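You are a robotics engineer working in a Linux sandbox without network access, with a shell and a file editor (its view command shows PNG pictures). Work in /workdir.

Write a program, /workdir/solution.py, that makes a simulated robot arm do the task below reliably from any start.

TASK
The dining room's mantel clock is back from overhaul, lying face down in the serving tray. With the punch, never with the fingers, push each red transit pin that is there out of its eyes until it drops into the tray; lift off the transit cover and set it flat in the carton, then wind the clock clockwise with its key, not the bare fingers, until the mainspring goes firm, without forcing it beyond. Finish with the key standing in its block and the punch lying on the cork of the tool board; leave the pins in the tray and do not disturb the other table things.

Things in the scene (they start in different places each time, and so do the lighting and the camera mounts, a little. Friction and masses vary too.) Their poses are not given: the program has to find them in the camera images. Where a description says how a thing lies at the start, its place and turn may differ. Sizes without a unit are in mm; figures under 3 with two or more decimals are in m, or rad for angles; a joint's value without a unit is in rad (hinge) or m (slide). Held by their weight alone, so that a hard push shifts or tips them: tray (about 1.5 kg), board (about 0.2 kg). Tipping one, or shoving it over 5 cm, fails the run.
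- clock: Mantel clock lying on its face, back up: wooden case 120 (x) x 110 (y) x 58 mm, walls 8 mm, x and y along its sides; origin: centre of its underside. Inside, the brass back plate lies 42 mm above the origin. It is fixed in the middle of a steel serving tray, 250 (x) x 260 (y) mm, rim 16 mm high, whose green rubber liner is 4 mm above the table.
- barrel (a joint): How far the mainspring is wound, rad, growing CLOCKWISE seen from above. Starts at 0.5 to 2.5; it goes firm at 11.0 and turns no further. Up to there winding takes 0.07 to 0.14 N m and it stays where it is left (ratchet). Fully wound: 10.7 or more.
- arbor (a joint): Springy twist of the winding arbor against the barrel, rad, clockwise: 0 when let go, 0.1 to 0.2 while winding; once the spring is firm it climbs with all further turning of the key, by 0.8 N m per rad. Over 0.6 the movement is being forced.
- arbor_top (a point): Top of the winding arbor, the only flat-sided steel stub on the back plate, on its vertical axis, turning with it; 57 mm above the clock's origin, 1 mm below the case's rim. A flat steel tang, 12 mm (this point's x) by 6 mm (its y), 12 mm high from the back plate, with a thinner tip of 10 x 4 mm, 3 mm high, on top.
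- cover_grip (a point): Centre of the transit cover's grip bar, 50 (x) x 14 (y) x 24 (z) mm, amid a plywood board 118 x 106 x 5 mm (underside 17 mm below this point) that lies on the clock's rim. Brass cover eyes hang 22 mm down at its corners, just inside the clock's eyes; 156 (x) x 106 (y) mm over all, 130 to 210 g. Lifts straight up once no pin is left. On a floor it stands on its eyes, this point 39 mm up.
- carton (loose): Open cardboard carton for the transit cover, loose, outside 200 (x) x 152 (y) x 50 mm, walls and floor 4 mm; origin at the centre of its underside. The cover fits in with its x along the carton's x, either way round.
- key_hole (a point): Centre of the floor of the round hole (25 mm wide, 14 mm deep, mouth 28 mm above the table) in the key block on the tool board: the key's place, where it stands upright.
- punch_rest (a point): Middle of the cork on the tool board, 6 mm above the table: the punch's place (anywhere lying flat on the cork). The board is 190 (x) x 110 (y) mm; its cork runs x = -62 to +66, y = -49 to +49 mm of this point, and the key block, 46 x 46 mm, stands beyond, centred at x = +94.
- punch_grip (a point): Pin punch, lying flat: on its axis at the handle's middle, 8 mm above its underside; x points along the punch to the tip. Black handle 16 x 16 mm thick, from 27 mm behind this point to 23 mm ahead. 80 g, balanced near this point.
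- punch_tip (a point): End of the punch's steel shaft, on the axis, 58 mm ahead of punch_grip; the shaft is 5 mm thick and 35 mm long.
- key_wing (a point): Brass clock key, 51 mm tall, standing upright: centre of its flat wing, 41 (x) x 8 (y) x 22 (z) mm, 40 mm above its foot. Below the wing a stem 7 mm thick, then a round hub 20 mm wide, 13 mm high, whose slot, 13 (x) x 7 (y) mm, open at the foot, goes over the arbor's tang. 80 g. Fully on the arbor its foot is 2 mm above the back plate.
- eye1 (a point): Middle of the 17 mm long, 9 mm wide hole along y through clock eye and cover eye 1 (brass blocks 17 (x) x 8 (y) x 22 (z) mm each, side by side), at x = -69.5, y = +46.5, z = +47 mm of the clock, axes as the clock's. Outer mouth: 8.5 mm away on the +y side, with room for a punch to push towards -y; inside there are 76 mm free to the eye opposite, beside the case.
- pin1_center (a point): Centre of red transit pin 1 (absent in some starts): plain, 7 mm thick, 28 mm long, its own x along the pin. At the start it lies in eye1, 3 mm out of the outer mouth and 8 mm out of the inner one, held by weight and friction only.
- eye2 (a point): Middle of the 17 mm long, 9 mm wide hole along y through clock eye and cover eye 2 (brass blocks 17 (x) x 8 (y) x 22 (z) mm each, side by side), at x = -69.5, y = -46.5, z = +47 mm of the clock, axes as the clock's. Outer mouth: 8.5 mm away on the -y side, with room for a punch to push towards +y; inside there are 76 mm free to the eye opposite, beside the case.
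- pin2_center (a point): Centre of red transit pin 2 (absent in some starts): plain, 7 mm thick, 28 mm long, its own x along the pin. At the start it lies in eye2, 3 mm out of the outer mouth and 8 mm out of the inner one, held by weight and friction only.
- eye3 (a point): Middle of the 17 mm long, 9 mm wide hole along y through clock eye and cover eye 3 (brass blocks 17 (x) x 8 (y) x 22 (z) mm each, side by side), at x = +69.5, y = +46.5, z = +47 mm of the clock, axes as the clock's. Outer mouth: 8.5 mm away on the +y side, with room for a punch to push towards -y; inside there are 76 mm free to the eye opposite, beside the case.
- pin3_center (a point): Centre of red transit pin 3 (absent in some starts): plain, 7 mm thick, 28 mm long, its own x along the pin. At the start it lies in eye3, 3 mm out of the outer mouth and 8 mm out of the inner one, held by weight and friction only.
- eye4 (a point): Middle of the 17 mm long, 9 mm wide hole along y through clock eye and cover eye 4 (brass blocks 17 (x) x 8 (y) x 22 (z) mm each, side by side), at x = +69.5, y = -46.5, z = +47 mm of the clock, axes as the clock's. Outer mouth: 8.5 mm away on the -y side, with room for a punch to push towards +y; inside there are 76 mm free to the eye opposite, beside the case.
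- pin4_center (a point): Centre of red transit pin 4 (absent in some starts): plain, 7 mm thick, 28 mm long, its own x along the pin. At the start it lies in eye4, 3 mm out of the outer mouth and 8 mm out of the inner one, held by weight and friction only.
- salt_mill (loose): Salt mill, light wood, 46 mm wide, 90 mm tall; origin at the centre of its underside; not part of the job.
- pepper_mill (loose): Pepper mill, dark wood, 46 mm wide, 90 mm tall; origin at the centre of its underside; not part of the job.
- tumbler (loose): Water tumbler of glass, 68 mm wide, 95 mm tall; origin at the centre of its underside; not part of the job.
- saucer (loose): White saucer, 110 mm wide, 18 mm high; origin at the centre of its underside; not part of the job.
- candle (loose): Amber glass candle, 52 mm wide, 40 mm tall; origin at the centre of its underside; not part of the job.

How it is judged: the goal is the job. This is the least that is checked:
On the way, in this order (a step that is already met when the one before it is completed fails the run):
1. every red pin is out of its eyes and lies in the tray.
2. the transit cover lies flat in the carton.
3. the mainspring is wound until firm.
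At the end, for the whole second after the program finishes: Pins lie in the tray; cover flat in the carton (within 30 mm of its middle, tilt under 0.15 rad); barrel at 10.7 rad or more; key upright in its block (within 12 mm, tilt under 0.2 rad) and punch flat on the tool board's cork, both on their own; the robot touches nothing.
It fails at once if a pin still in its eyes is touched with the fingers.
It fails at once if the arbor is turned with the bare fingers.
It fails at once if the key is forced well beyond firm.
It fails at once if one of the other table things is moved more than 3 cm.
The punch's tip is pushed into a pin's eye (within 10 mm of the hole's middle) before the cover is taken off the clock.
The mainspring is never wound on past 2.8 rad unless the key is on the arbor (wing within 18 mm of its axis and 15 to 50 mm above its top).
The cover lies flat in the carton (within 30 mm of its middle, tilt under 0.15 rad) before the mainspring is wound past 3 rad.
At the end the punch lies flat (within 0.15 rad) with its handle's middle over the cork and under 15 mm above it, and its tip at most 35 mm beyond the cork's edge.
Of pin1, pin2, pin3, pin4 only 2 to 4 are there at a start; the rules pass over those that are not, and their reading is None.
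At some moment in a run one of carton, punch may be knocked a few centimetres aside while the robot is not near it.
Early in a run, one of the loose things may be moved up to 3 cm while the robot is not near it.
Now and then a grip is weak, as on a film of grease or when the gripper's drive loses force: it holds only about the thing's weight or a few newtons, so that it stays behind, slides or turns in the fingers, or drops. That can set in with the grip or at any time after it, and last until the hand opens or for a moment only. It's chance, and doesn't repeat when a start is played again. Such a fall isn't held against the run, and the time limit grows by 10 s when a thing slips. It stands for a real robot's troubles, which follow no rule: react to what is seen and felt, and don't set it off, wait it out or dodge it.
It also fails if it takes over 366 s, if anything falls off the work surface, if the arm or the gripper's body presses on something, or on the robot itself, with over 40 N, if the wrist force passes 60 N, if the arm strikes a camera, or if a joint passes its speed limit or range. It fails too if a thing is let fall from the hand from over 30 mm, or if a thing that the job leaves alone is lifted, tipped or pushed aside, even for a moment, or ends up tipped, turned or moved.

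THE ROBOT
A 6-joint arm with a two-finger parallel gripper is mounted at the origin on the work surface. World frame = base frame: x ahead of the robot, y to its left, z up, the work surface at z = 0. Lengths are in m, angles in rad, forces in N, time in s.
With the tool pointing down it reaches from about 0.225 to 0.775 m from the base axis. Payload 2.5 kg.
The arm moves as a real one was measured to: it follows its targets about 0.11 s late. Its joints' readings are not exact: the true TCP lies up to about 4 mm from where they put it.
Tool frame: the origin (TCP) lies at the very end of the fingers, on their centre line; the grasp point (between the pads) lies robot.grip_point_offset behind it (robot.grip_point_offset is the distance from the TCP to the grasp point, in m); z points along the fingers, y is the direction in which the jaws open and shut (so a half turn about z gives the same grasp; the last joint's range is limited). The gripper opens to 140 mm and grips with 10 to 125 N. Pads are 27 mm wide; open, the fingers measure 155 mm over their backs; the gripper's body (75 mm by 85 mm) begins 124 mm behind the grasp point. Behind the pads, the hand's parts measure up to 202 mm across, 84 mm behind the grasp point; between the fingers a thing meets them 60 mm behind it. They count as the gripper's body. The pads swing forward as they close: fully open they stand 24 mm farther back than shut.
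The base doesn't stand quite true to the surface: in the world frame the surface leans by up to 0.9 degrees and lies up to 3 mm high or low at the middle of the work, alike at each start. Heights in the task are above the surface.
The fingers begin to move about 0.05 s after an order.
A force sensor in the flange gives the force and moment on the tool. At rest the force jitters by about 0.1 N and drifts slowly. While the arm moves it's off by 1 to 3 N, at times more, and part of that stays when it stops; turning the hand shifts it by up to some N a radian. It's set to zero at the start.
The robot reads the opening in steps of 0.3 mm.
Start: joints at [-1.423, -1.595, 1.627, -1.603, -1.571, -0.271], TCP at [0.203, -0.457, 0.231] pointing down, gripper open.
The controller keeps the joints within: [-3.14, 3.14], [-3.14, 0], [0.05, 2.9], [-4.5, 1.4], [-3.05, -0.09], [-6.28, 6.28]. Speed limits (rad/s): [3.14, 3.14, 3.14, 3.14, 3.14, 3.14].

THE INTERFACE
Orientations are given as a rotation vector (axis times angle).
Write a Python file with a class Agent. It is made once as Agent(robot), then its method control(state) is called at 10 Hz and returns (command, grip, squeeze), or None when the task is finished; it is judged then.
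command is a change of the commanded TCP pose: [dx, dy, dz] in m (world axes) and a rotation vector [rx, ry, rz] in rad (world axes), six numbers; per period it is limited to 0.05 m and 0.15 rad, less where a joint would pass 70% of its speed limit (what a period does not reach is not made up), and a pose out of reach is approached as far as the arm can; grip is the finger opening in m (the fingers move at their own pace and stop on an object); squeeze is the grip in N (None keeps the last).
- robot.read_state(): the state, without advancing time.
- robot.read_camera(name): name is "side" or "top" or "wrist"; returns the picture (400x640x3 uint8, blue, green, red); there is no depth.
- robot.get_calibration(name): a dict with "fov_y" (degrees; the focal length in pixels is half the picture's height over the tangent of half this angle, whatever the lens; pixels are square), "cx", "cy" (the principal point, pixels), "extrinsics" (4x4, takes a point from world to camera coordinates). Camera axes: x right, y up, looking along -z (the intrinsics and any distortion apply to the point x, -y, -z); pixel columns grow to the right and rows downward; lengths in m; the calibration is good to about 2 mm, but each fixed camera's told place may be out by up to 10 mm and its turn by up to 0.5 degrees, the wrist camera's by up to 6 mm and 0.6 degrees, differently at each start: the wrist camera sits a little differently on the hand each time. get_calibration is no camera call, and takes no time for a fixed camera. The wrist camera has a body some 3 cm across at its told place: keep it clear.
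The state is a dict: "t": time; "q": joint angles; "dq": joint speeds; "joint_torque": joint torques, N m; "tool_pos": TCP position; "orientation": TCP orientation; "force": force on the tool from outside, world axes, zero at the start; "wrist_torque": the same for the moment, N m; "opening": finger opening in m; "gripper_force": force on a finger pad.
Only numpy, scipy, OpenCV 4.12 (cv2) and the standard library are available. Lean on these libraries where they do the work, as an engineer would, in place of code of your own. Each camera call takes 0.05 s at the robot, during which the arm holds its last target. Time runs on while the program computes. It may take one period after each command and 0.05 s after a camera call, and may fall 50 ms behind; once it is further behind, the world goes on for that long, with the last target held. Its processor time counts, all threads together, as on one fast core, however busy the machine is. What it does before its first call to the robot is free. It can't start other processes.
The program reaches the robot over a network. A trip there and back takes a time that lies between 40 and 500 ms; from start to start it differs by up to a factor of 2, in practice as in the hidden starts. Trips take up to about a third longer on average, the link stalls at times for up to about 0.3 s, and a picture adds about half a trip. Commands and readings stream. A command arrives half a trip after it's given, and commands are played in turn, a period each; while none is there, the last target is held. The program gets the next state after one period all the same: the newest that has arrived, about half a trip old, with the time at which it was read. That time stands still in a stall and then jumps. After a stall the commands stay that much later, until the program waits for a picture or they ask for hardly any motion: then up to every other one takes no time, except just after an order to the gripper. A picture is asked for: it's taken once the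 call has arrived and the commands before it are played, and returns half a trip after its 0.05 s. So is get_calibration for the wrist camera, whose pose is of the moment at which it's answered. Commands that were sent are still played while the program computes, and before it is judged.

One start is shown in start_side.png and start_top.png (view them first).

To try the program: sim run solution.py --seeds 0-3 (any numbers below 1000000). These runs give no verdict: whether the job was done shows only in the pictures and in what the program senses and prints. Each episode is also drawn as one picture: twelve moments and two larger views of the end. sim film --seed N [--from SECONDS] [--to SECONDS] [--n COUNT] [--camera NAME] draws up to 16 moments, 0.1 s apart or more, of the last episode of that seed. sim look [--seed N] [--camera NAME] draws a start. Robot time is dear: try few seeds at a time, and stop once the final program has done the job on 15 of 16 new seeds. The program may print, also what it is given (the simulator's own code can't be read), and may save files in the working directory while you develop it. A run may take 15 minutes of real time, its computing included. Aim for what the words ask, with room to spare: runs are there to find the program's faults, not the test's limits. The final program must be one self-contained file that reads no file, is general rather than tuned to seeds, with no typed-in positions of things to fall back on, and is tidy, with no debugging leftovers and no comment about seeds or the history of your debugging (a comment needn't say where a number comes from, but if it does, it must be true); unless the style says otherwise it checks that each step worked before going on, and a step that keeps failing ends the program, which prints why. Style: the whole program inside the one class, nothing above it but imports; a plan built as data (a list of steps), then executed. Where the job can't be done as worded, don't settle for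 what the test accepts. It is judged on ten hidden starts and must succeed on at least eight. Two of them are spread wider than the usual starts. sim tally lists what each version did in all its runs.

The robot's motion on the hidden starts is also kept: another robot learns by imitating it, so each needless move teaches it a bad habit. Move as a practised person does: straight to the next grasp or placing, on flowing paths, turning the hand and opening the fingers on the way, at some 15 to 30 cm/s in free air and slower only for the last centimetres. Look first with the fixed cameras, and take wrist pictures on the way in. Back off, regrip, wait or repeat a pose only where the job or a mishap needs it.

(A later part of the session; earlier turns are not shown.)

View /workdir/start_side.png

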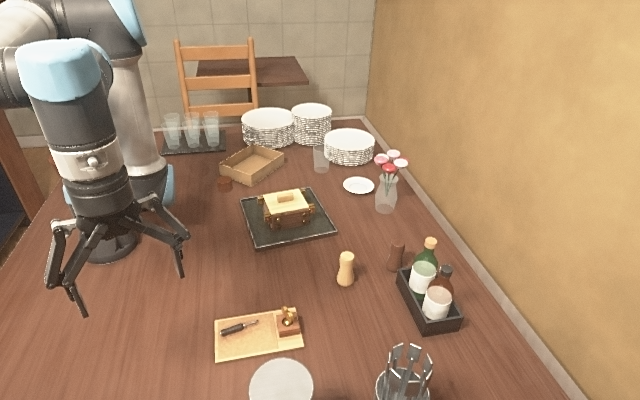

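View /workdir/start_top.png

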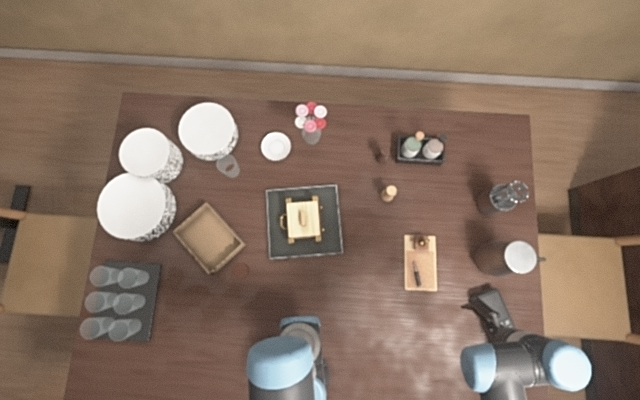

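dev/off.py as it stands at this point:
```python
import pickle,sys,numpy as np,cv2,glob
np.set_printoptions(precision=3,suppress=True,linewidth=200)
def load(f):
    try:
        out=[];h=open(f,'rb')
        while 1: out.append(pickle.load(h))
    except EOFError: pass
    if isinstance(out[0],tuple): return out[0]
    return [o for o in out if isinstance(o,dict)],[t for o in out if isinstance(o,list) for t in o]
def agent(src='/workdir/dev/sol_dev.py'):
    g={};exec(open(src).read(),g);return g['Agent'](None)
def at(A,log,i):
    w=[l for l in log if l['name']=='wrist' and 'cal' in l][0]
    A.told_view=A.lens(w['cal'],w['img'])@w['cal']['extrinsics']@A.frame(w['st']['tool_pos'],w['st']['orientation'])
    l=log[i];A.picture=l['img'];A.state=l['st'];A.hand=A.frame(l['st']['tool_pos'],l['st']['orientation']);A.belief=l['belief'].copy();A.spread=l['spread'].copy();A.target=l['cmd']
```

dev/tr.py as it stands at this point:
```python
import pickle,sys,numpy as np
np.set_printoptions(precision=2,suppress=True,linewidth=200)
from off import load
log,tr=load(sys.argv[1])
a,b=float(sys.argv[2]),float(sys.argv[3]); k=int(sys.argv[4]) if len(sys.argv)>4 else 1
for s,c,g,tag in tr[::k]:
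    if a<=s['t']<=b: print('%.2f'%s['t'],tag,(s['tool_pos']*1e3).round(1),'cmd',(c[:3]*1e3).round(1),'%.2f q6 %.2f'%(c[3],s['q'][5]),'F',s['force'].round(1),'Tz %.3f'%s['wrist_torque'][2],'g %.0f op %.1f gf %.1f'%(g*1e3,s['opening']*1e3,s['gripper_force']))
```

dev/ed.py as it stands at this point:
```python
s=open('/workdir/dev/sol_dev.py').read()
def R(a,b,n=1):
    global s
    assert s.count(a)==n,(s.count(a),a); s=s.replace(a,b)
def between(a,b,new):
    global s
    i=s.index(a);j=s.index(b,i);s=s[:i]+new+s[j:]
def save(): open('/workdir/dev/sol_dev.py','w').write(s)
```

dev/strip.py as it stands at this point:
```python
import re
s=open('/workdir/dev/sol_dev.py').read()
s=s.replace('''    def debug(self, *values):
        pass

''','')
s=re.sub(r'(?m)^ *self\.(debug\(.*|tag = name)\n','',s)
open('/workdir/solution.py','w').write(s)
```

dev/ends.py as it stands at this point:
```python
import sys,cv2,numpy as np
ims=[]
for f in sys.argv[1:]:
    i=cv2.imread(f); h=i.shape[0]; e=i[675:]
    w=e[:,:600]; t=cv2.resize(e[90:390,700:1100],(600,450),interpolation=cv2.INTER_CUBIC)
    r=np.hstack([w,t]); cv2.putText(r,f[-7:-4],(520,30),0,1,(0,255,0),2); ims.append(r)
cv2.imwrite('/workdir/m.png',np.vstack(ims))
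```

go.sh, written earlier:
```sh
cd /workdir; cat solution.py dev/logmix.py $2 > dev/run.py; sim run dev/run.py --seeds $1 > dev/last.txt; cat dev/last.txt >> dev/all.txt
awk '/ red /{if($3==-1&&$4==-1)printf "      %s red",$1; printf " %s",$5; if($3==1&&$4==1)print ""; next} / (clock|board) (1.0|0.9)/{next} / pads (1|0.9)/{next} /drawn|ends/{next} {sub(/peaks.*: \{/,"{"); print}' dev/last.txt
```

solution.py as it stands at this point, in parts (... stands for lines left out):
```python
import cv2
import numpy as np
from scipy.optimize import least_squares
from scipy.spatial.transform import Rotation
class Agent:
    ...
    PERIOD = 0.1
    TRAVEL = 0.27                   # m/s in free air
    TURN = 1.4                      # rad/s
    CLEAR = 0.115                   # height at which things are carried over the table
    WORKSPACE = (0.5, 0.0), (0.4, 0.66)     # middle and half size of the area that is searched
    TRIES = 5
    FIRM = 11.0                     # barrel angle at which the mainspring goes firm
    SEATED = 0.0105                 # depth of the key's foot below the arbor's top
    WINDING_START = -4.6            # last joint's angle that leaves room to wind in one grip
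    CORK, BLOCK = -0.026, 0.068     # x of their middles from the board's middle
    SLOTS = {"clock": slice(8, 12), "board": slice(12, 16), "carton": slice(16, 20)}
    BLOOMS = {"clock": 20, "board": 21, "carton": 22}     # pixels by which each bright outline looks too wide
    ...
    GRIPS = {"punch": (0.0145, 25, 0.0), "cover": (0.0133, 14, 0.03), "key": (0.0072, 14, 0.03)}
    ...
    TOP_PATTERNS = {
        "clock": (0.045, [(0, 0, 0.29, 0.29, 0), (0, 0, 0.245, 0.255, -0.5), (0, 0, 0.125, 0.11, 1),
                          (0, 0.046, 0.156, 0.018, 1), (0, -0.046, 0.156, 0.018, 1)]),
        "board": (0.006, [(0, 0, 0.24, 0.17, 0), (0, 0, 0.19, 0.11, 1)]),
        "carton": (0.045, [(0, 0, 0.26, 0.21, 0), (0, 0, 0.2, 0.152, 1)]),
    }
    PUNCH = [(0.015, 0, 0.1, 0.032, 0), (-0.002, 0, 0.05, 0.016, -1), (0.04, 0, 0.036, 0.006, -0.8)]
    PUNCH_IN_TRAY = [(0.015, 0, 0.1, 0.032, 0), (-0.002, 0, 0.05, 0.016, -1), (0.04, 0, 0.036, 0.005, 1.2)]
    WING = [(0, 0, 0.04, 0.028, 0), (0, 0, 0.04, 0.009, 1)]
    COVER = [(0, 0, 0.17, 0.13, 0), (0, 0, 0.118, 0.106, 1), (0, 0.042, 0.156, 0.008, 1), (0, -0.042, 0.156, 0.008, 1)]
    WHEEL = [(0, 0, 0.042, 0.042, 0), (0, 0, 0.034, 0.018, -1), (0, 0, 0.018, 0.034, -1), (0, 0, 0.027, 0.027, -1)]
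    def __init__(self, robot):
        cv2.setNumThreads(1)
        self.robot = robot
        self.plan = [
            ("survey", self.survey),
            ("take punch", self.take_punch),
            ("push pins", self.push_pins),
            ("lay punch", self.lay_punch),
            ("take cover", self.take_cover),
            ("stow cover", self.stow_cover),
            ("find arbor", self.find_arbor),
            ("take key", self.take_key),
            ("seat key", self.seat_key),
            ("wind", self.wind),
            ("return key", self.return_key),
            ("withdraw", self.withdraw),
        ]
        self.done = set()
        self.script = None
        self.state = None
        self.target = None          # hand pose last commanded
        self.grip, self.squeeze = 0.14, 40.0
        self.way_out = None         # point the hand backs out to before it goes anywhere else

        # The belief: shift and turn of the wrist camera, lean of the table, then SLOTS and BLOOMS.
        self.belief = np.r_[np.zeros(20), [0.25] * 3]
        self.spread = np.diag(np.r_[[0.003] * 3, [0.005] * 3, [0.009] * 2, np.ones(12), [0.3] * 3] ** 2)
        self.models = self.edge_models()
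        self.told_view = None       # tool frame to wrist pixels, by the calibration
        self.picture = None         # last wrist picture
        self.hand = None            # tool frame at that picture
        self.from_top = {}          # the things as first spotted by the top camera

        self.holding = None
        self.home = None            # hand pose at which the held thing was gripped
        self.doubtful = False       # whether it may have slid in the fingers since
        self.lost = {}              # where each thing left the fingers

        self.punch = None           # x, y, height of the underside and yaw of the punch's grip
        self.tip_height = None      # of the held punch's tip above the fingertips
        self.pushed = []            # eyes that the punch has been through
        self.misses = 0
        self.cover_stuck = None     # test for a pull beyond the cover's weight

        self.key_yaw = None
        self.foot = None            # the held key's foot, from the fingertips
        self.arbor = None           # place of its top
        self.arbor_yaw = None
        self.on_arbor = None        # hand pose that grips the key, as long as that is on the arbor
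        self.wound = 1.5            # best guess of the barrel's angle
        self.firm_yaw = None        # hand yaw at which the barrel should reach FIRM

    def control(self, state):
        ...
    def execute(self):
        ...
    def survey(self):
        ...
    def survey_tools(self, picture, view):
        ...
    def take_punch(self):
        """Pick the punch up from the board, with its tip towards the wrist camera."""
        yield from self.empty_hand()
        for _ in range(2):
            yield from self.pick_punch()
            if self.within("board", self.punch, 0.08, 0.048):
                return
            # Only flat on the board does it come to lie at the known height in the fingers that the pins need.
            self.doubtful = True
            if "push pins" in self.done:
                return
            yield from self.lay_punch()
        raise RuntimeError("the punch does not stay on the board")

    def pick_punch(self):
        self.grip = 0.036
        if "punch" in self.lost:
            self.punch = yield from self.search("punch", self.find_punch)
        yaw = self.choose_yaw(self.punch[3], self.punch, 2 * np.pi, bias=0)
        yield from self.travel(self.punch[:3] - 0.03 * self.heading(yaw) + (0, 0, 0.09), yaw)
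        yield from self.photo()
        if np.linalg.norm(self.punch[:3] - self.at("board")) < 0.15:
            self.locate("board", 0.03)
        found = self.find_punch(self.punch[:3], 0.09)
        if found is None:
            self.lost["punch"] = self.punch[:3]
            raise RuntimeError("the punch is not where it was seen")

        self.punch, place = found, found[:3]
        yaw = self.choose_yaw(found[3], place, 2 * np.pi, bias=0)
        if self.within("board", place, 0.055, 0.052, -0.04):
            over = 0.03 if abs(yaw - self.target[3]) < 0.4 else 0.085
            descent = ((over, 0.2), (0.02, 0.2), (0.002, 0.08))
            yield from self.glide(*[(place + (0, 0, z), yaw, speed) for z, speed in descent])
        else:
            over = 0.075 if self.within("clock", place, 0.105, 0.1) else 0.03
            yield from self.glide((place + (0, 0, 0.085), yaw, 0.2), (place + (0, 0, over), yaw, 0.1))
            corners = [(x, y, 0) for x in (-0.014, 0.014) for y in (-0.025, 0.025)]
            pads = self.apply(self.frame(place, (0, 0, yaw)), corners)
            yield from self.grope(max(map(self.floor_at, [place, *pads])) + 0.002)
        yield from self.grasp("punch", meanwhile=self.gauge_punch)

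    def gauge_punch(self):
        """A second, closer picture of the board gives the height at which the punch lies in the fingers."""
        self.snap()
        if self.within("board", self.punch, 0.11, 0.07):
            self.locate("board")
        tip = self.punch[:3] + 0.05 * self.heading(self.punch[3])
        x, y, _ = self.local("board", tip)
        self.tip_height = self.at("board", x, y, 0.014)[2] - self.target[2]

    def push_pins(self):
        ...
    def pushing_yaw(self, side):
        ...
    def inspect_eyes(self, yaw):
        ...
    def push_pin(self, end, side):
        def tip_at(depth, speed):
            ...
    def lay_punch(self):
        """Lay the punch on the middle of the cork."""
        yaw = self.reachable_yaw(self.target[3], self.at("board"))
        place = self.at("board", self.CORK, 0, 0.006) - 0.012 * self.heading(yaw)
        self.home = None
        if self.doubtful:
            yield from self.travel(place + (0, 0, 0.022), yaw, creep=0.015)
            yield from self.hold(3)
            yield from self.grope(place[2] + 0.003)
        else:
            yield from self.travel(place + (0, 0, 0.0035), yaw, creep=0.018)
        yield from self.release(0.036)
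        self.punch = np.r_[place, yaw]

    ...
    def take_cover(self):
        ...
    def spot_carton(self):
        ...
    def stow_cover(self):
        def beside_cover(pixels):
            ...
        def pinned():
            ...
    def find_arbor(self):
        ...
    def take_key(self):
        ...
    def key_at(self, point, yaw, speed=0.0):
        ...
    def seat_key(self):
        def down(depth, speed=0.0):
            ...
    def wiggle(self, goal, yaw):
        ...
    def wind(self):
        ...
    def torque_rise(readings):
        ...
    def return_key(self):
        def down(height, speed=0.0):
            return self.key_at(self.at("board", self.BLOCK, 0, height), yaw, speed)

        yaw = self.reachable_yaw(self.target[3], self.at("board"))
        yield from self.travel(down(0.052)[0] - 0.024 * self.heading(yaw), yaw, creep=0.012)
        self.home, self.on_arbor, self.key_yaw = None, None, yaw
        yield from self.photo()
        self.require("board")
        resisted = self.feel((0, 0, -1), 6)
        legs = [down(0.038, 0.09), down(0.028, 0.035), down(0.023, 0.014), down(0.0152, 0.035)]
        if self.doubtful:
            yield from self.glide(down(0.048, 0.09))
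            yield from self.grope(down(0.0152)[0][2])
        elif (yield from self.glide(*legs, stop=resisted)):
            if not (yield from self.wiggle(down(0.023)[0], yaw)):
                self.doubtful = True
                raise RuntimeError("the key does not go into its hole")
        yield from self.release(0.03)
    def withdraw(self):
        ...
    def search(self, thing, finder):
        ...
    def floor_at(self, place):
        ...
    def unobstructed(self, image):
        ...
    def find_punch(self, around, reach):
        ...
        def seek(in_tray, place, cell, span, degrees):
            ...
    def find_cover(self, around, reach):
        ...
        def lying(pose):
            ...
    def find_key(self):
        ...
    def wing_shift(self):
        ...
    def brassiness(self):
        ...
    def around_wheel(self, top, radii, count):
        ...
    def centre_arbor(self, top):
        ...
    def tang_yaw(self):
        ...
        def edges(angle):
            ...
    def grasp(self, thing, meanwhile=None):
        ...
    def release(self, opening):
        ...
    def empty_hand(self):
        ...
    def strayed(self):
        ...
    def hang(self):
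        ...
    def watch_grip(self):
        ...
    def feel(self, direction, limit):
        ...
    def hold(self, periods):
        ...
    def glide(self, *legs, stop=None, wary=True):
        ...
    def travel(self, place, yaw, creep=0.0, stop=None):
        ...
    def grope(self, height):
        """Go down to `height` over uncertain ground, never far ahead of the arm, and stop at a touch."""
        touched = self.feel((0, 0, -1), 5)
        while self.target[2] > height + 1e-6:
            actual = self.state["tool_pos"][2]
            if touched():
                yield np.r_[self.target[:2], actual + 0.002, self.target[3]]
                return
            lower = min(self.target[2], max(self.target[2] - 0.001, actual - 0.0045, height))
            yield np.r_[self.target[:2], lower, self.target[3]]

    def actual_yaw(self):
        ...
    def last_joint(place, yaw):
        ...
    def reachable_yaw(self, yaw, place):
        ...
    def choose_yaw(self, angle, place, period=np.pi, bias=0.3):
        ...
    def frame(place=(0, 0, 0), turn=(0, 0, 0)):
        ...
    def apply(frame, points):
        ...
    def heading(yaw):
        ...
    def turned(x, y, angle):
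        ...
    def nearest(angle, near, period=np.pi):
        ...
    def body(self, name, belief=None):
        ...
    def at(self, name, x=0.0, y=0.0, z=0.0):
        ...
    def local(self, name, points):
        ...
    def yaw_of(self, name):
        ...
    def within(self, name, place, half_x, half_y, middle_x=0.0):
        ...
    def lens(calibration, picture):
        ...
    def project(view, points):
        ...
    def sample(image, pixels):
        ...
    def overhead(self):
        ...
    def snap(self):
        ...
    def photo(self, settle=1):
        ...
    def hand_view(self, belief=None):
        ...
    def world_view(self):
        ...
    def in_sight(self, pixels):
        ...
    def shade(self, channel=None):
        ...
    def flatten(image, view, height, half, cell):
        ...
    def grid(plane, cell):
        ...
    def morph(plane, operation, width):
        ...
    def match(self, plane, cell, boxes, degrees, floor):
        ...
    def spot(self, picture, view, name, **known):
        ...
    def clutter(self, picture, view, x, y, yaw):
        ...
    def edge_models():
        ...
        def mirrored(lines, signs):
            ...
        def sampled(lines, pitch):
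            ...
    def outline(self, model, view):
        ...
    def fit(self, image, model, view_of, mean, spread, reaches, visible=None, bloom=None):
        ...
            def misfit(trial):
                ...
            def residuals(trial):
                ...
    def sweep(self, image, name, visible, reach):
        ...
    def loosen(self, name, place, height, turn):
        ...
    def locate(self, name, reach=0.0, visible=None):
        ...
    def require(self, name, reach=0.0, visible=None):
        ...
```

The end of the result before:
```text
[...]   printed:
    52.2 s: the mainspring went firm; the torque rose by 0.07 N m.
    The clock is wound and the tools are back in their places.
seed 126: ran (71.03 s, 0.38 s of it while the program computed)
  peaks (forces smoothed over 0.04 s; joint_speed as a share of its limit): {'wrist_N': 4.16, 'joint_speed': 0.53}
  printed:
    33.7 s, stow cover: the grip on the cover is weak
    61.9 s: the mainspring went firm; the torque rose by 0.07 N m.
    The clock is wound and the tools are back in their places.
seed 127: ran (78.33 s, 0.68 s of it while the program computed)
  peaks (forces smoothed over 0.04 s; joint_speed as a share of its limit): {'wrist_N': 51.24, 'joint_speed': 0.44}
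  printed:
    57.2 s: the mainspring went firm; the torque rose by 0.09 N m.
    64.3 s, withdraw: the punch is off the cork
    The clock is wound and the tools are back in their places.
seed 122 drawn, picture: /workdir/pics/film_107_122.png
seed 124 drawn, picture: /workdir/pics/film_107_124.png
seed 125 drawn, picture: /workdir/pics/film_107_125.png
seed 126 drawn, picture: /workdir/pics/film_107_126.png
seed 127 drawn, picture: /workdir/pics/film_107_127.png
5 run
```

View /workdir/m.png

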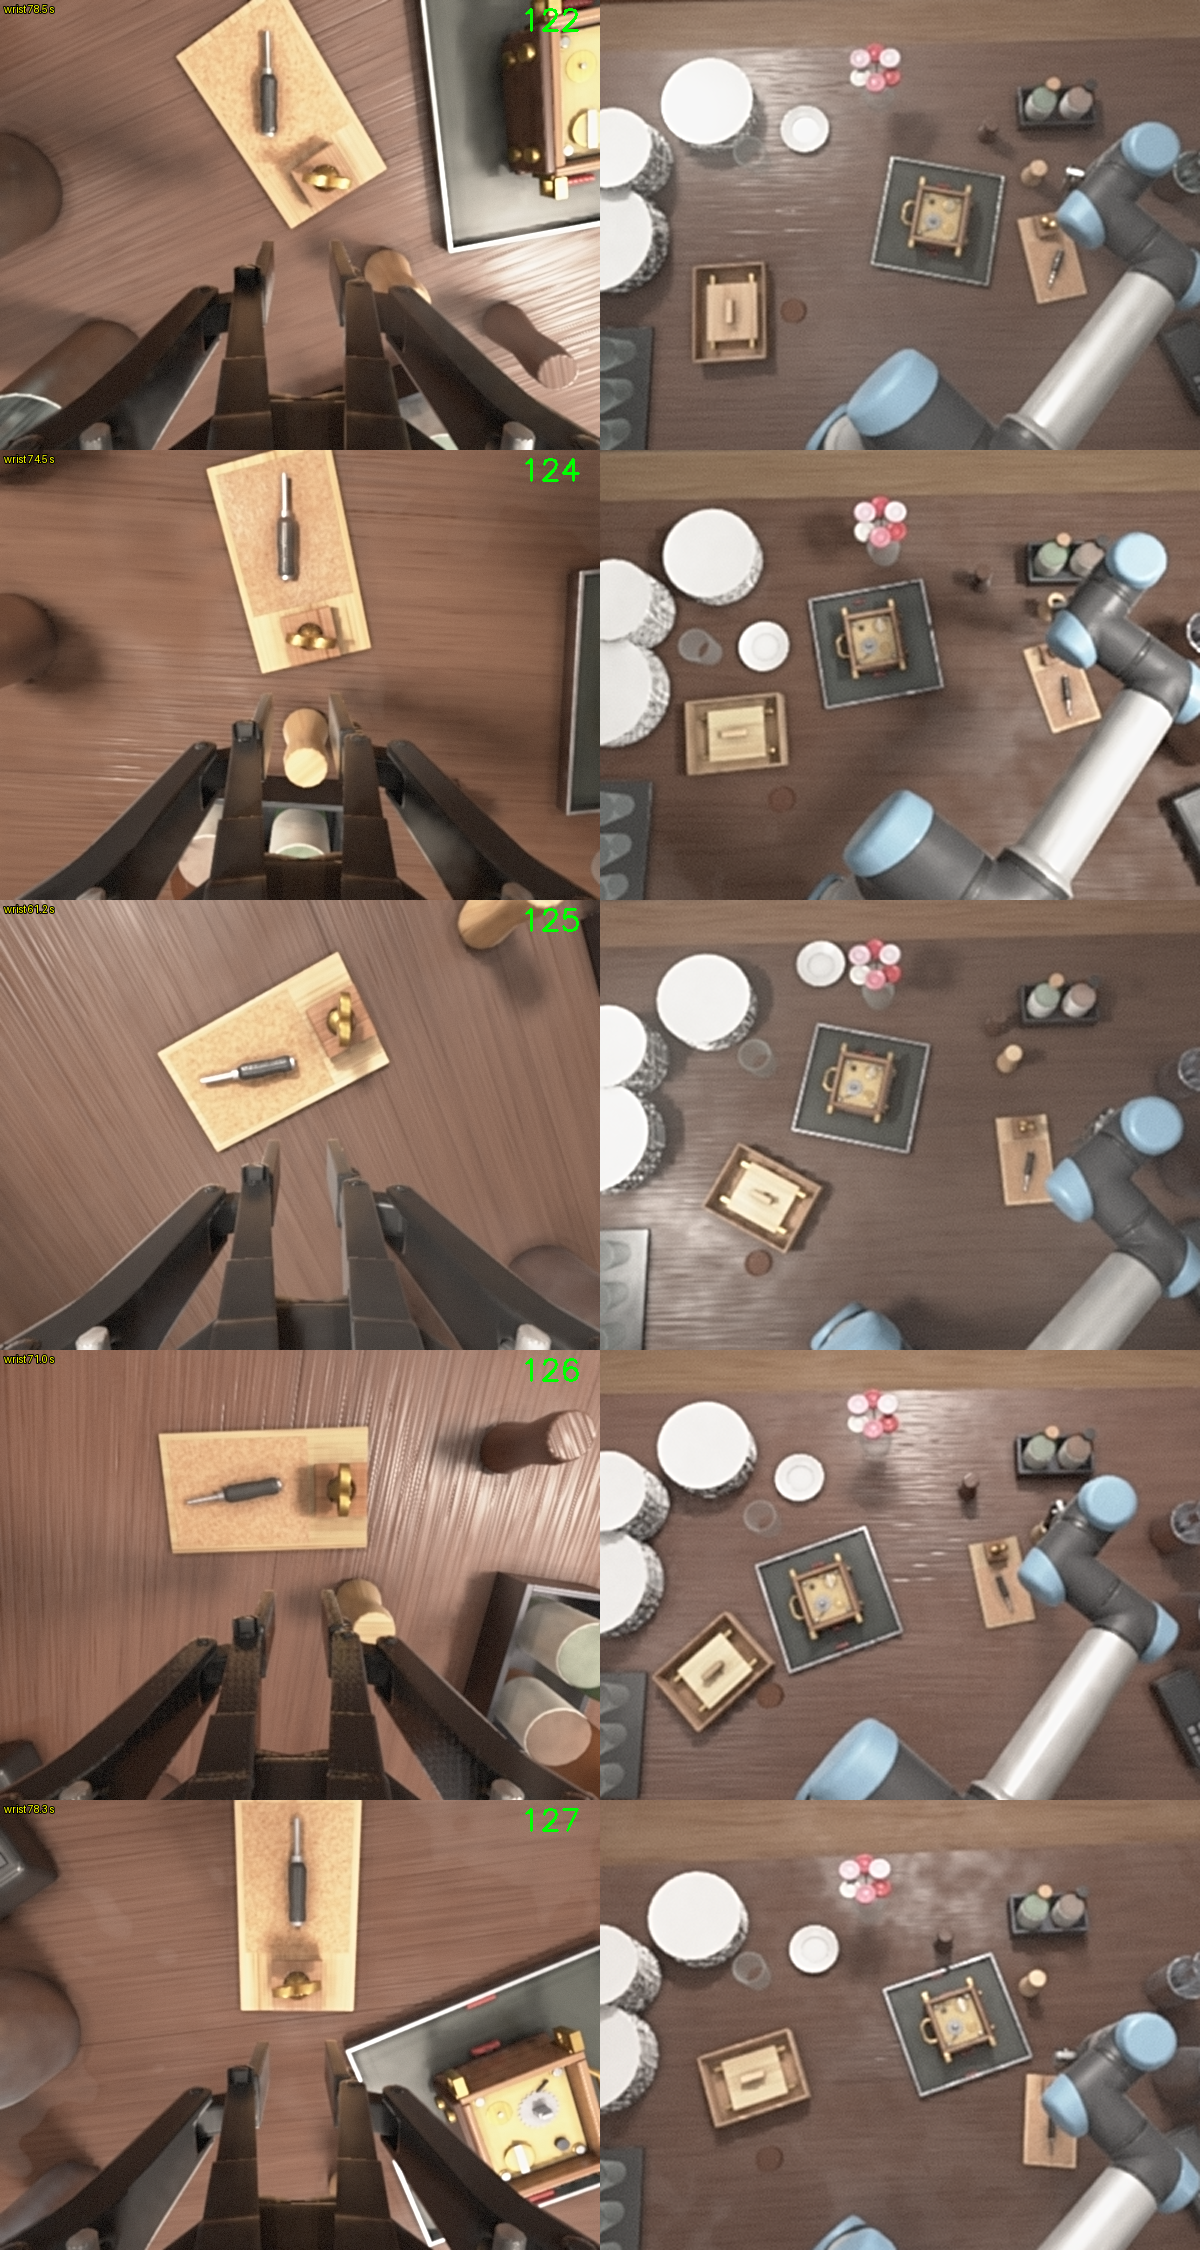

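```bash
cd /workdir && sim film --seed 127 --from 64 --to 77 --n 16 --camera wrist && cp $(ls -t pics/part_*_127.png | head -1) m.png; bash dev/go.sh 127 | cut -c1-140 | tail -22; f=$(grep -o "/workdir/data/r_.*pkl" dev/last.txt); cd dev; python3 - $f <<'E'
from off import *
log,tr=load(sys.argv[1]); F=np.array([s['force'] for s,*_ in tr]); k=np.linalg.norm(F,axis=1).argmax(); print(tr[k][0]['t'])
import os; os.system('python3 tr.py %s %f %f'%(sys.argv[1],tr[k][0]['t']-1.5,tr[k][0]['t']+1.2))
E
```

View /workdir/m.png

```text
picture: /workdir/pics/part_7_127.png
      2.6 punch 0.928 [0.308, -0.326, 0.002] 0.087
      7.0 red 0.246 0.275 0.262 0.288
      26.0 red -0.028 -0.016 -0.022 -0.026
      31.4 carton top 0.88 0.466 0.306 -1.292
      35.2 carton 1.0 [463.35, 298.69, -1.3, -1299.57]
      39.5 wheel 0.925 -0.012 0.012
      39.5 arbor [-11.98, 12.17, 57.0] 18.31 0.075
      39.5 tang [70.0, 69.44]
      39.5 wound 2.214
      41.4 key 1.917 0.0 66.0
      46.0 arbor [-11.83, 12.45, 57.03] 18.38 0.112
      46.0 wing 20.6
      57.1 stop firm 0.703 0.071
    57.1 s: the mainspring went firm; the torque rose by 0.07 N m.
      64.2 key 1.898 0.017 99.0
      64.2 punch 0.827 [0.366, -0.26, -0.004] 3.046
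    64.2 s, withdraw: the punch is off the cork
      66.4 punch 0.82 [0.366, -0.259, -0.004] 3.046
      76.7 key 1.83 0.032 99.0
      76.7 punch 0.909 [0.33, -0.332, 0.002] 3.046
    The clock is wound and the tools are back in their places.
1 run
73.29 lay punch [ 329.5 -331.5   20.7] cmd [ 329.5 -331.6   16.6] -3.24 q6 2.16 F [ 2.7 -1.2 -0.1] Tz -0.005 g 0 op 14.2 gf 25.4
73.40 lay punch [ 329.5 -331.5   19.6] cmd [ 329.5 -331.6   15.6] -3.24 q6 2.16 F [ 2.6 -1.6 -0.5] Tz -0.009 g 0 op 14.2 gf 25.4
73.50 lay punch [ 329.5 -331.5   18.6] cmd [ 329.5 -331.6   14.6] -3.24 q6 2.16 F [ 2.3 -2.  -1.1] Tz -0.009 g 0 op 14.2 gf 25.4
73.59 lay punch [ 329.5 -331.5   17.7] cmd [ 329.5 -331.6   13.6] -3.24 q6 2.16 F [ 2.3 -1.7 -1.6] Tz -0.018 g 0 op 14.2 gf 25.4
73.70 lay punch [ 329.5 -331.5   16.6] cmd [ 329.5 -331.6   12.6] -3.24 q6 2.16 F [ 2.5 -1.9 -0.6] Tz -0.015 g 0 op 14.2 gf 25.4
73.80 lay punch [ 329.5 -331.5   15.6] cmd [ 329.5 -331.6   11.6] -3.24 q6 2.16 F [ 2.5 -1.4 -1.4] Tz -0.011 g 0 op 14.2 gf 25.4
73.90 lay punch [ 329.5 -331.5   14.6] cmd [ 329.5 -331.6   10.6] -3.24 q6 2.16 F [ 1.9 -2.  -0.8] Tz -0.014 g 0 op 14.2 gf 25.4
74.00 lay punch [ 329.5 -331.5   13.6] cmd [ 329.5 -331.6    9.6] -3.24 q6 2.16 F [ 2.6 -1.6 -0.4] Tz -0.011 g 0 op 14.2 gf 25.4
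74.10 lay punch [ 329.5 -331.5   12.6] cmd [ 329.5 -331.6    8.6] -3.24 q6 2.16 F [ 3.1 -1.7 -0.4] Tz -0.009 g 0 op 14.2 gf 25.4
74.20 lay punch [ 329.5 -331.5   11.6] cmd [ 329.5 -331.6    7.6] -3.24 q6 2.16 F [ 2.5 -1.1 -0.6] Tz -0.021 g 0 op 14.2 gf 25.4
74.29 lay punch [ 329.4 -331.5   10.7] cmd [ 329.5 -331.6    6.6] -3.24 q6 2.16 F [ 2.8 -1.2 -0.4] Tz -0.002 g 0 op 14.2 gf 25.4
74.40 lay punch [ 329.5 -331.5    9.6] cmd [ 329.5 -331.6    5.6] -3.24 q6 2.16 F [ 2.3 -1.7 -0.2] Tz -0.003 g 0 op 14.2 gf 25.4
74.50 lay punch [ 329.7 -332.     9.1] cmd [ 329.5 -331.6   11.1] -3.24 q6 2.16 F [-0.1  2.  17.8] Tz 0.002 g 0 op 14.2 gf 27.0
74.60 lay punch [ 329.9 -332.6    8.9] cmd [ 329.5 -331.6   11.1] -3.24 q6 2.16 F [-2.4  4.4 33.3] Tz -0.021 g 0 op 14.6 gf 28.5
74.70 lay punch [ 330.2 -333.3    8.8] cmd [ 329.5 -331.6   11.1] -3.24 q6 2.16 F [-5.1  6.9 49.6] Tz -0.024 g 36 op 14.6 gf 29.9
74.79 lay punch [ 330.3 -333.4    9. ] cmd [ 329.5 -331.6   11.1] -3.24 q6 2.16 F [ 2.6 -4.  16.8] Tz -0.023 g 36 op 14.2 gf 27.0
74.90 lay punch [ 329.5 -331.7   10.4] cmd [ 329.5 -331.6   11.1] -3.24 q6 2.16 F [ 2.1 -1.7 -0.7] Tz -0.006 g 36 op 14.2 gf 25.4
75.00 withdraw [ 329.5 -331.6   11. ] cmd [ 329.5 -331.6   14.5] -3.24 q6 2.16 F [ 2.2 -1.5 -0.1] Tz -0.010 g 36 op 24.4 gf 0.0
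75.10 withdraw [ 329.5 -331.6   11.1] cmd [ 329.5 -331.6   24.6] -3.24 q6 2.16 F [ 2.3 -1.6 -0.4] Tz -0.008 g 36 op 35.9 gf 0.0
75.20 withdraw [ 329.5 -331.6   11.1] cmd [ 329.5 -331.6   41.5] -3.24 q6 2.16 F [ 2.3 -1.6 -0.3] Tz -0.014 g 36 op 35.9 gf 0.0
75.30 withdraw [ 329.4 -331.5   11.7] cmd [ 330.  -331.6   64.6] -3.24 q6 2.16 F [ 2.6 -1.6 -1. ] Tz -0.002 g 36 op 35.9 gf 0.0
75.40 withdraw [ 329.4 -331.4   15.8] cmd [ 334.4 -332.2   87.6] -3.24 q6 2.16 F [ 2.5 -0.9 -1. ] Tz -0.006 g 36 op 35.9 gf 0.0
75.50 withdraw [ 329.4 -331.4   25.8] cmd [ 345.4 -333.5  104.4] -3.24 q6 2.16 F [ 2.7 -1.1 -1.8] Tz -0.003 g 36 op 35.9 gf 0.0
75.60 withdraw [ 329.6 -331.5   42.5] cmd [ 363.1 -335.5  115.1] -3.24 q6 2.16 F [ 3.6 -1.8 -1.1] Tz -0.019 g 36 op 35.9 gf 0.0
75.70 withdraw [ 330.9 -331.9   64.3] cmd [ 387.  -338.3  120. ] -3.24 q6 2.16 F [ 1.8 -1.5 -0.3] Tz -0.004 g 36 op 35.9 gf 0.0
75.80 withdraw [ 336.  -332.8   86.1] cmd [ 411.2 -341.2  122.2] -3.24 q6 2.17 F [ 1.7 -2.9  0.1] Tz -0.002 g 36 op 35.9 gf 0.0
75.89 withdraw [ 345.8 -334.   101.8] cmd [ 429.6 -343.3  123.8] -3.24 q6 2.19 F [ 2.  -2.1  0.7] Tz -0.013 g 36 op 35.9 gf 0.0
74.7
```

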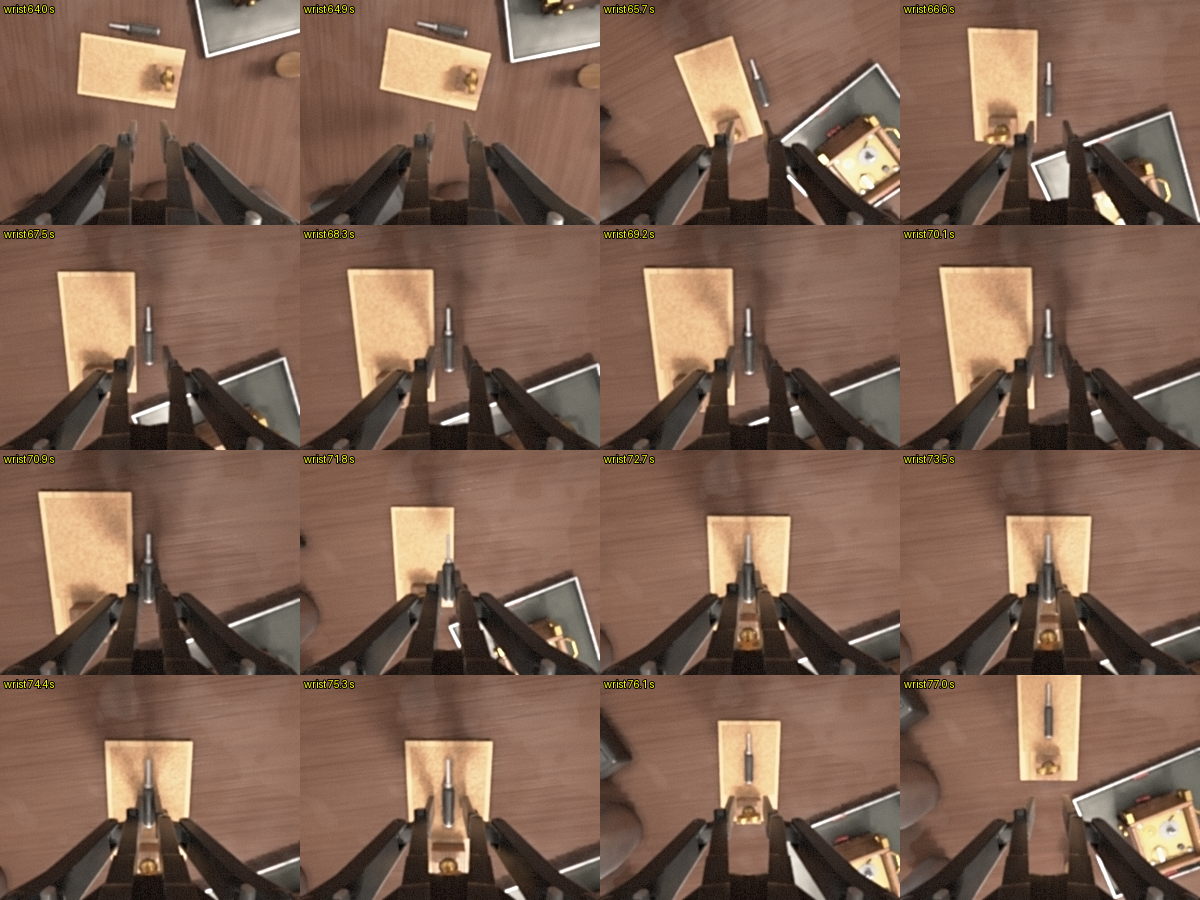

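```bash
cd /workdir/dev; python3 - <<'E'
from ed import *
R('''            self.doubtful = True
            if "push pins" in self.done:
                return
''','')
R('''            if self.within("board", self.punch, 0.08, 0.048):
                return
            # Only flat on the board does it come to lie at the known height in the fingers that the pins need.
''','''            if self.within("board", self.punch, 0.08, 0.048) or "push pins" in self.done:
                return
            # Only flat on the board does it come to lie in the fingers as exactly as the pins need.
''')
R('''        x, y, _ = self.local("board", tip)
        self.tip_height = self.at("board", x, y, 0.014)[2] - self.target[2]
''','''        x, y, _ = self.local("board", tip)
        floor = self.at("board", x, y, 0.006) if self.within("board", self.punch, 0.08, 0.048) else self.punch
        self.tip_height = floor[2] + 0.008 - self.target[2]
''')
R('''        self.home = None
        if self.doubtful:
            yield from self.travel(place + (0, 0, 0.022), yaw, creep=0.015)
            yield from self.hold(3)
            yield from self.grope(place[2] + 0.003)
        else:
            yield from self.travel(place + (0, 0, 0.0035), yaw, creep=0.018)
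''','''        hand = place + (0, 0, 0.0095 - self.tip_height)
        self.home = None
        if self.doubtful:
            yield from self.travel(hand + (0, 0, 0.018), yaw, creep=0.015)
            yield from self.hold(3)
            yield from self.grope(hand[2])
        else:
            yield from self.travel(hand, yaw, creep=0.018)
''')
R("actual - 0.0045, height","actual - 0.0025, height")
R('''            over = 0.075 if self.within("clock", place, 0.105, 0.1) else 0.03
''','''            hemmed = self.within("clock", place, 0.16, 0.165) or self.within("board", place, 0.055, 0.055, self.BLOCK)
            over = 0.075 if self.within("clock", place, 0.105, 0.1) else 0.03 if hemmed else 0.014
''')
save()
E
cd ..; python3 dev/strip.py && python3 -m pyflakes solution.py; awk 'length>120' solution.py; sed -n '/def take_punch/,/def push_pins/p' solution.py; md5sum solution.py; sim run solution.py --seeds 127,140-143 | tee -a dev/final.txt; python3 dev/ends.py $(ls -t pics/film_*_1??.png | head -5 | sort)
```

View /workdir/m.png

```text
    def take_punch(self):
        """Pick the punch up from the board, with its tip towards the wrist camera."""
        yield from self.empty_hand()
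        for _ in range(2):
            yield from self.pick_punch()
            if self.within("board", self.punch, 0.08, 0.048) or "push pins" in self.done:
                return
            # Only flat on the board does it come to lie in the fingers as exactly as the pins need.
            yield from self.lay_punch()
        raise RuntimeError("the punch does not stay on the board")

    def pick_punch(self):
        self.grip = 0.036
        if "punch" in self.lost:
            self.punch = yield from self.search("punch", self.find_punch)
        yaw = self.choose_yaw(self.punch[3], self.punch, 2 * np.pi, bias=0)
        yield from self.travel(self.punch[:3] - 0.03 * self.heading(yaw) + (0, 0, 0.09), yaw)
        yield from self.photo()
        if np.linalg.norm(self.punch[:3] - self.at("board")) < 0.15:
            self.locate("board", 0.03)
        found = self.find_punch(self.punch[:3], 0.09)
        if found is None:
            self.lost["punch"] = self.punch[:3]
            raise RuntimeError("the punch is not where it was seen")

        self.punch, place = found, found[:3]
        yaw = self.choose_yaw(found[3], place, 2 * np.pi, bias=0)
        if self.within("board", place, 0.055, 0.052, -0.04):
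            over = 0.03 if abs(yaw - self.target[3]) < 0.4 else 0.085
            descent = ((over, 0.2), (0.02, 0.2), (0.002, 0.08))
            yield from self.glide(*[(place + (0, 0, z), yaw, speed) for z, speed in descent])
        else:
            hemmed = self.within("clock", place, 0.16, 0.165) or self.within("board", place, 0.055, 0.055, self.BLOCK)
            over = 0.075 if self.within("clock", place, 0.105, 0.1) else 0.03 if hemmed else 0.014
            yield from self.glide((place + (0, 0, 0.085), yaw, 0.2), (place + (0, 0, over), yaw, 0.1))
            corners = [(x, y, 0) for x in (-0.014, 0.014) for y in (-0.025, 0.025)]
            pads = self.apply(self.frame(place, (0, 0, yaw)), corners)
            yield from self.grope(max(map(self.floor_at, [place, *pads])) + 0.002)
        yield from self.grasp("punch", meanwhile=self.gauge_punch)

    def gauge_punch(self):
        """A second, closer picture of the board gives the height at which the punch lies in the fingers."""
        self.snap()
        if self.within("board", self.punch, 0.11, 0.07):
            self.locate("board")
        tip = self.punch[:3] + 0.05 * self.heading(self.punch[3])
        x, y, _ = self.local("board", tip)
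        floor = self.at("board", x, y, 0.006) if self.within("board", self.punch, 0.08, 0.048) else self.punch
        self.tip_height = floor[2] + 0.008 - self.target[2]

    def push_pins(self):
f3048bb9d2cfdba574cf1c359125c190  solution.py
seed 127: ran (82.49 s, 0.62 s of it while the program computed)
  peaks (forces smoothed over 0.04 s; joint_speed as a share of its limit): {'wrist_N': 19.71, 'joint_speed': 0.44}
  printed:
    5.3 s, push pins: the grip on the punch is weak
    64.9 s: the mainspring went firm; the torque rose by 0.07 N m.
    71.9 s, withdraw: the punch is off the cork
    The clock is wound and the tools are back in their places.
seed 140: ran (71.98 s, 0.6 s of it while the program computed)
  peaks (forces smoothed over 0.04 s; joint_speed as a share of its limit): {'wrist_N': 4.03, 'joint_speed': 0.44}
  printed:
    54.8 s: the mainspring went firm; the torque rose by 0.07 N m.
    62.5 s, withdraw: the punch is off the cork
    The clock is wound and the tools are back in their places.
seed 141: ran (60.07 s, 0.41 s of it while the program computed)
  peaks (forces smoothed over 0.04 s; joint_speed as a share of its limit): {'wrist_N': 3.65, 'joint_speed': 0.44}
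  printed:
    50.8 s: the mainspring went firm; the torque rose by 0.08 N m.
    The clock is wound and the tools are back in their places.
seed 142: ran (70.92 s, 0.29 s of it while the program computed)
  peaks (forces smoothed over 0.04 s; joint_speed as a share of its limit): {'wrist_N': 3.88, 'joint_speed': 0.51}
  printed:
    31.9 s, stow cover: the grip on the cover is weak
    62.5 s: the mainspring went firm; the torque rose by 0.07 N m.
    The clock is wound and the tools are back in their places.
seed 143: stopped at 33.07 s: the force at the wrist passed 60 N (33.07 s, 0.33 s of it while the program computed)
  peaks (forces smoothed over 0.04 s; joint_speed as a share of its limit): {'wrist_N': 60.53, 'joint_speed': 0.6}
seed 127 drawn, picture: /workdir/pics/film_113_127.png
seed 140 drawn, picture: /workdir/pics/film_113_140.png
seed 141 drawn, picture: /workdir/pics/film_113_141.png
seed 142 drawn, picture: /workdir/pics/film_113_142.png
seed 143 drawn, picture: /workdir/pics/film_113_143.png
5 run
```

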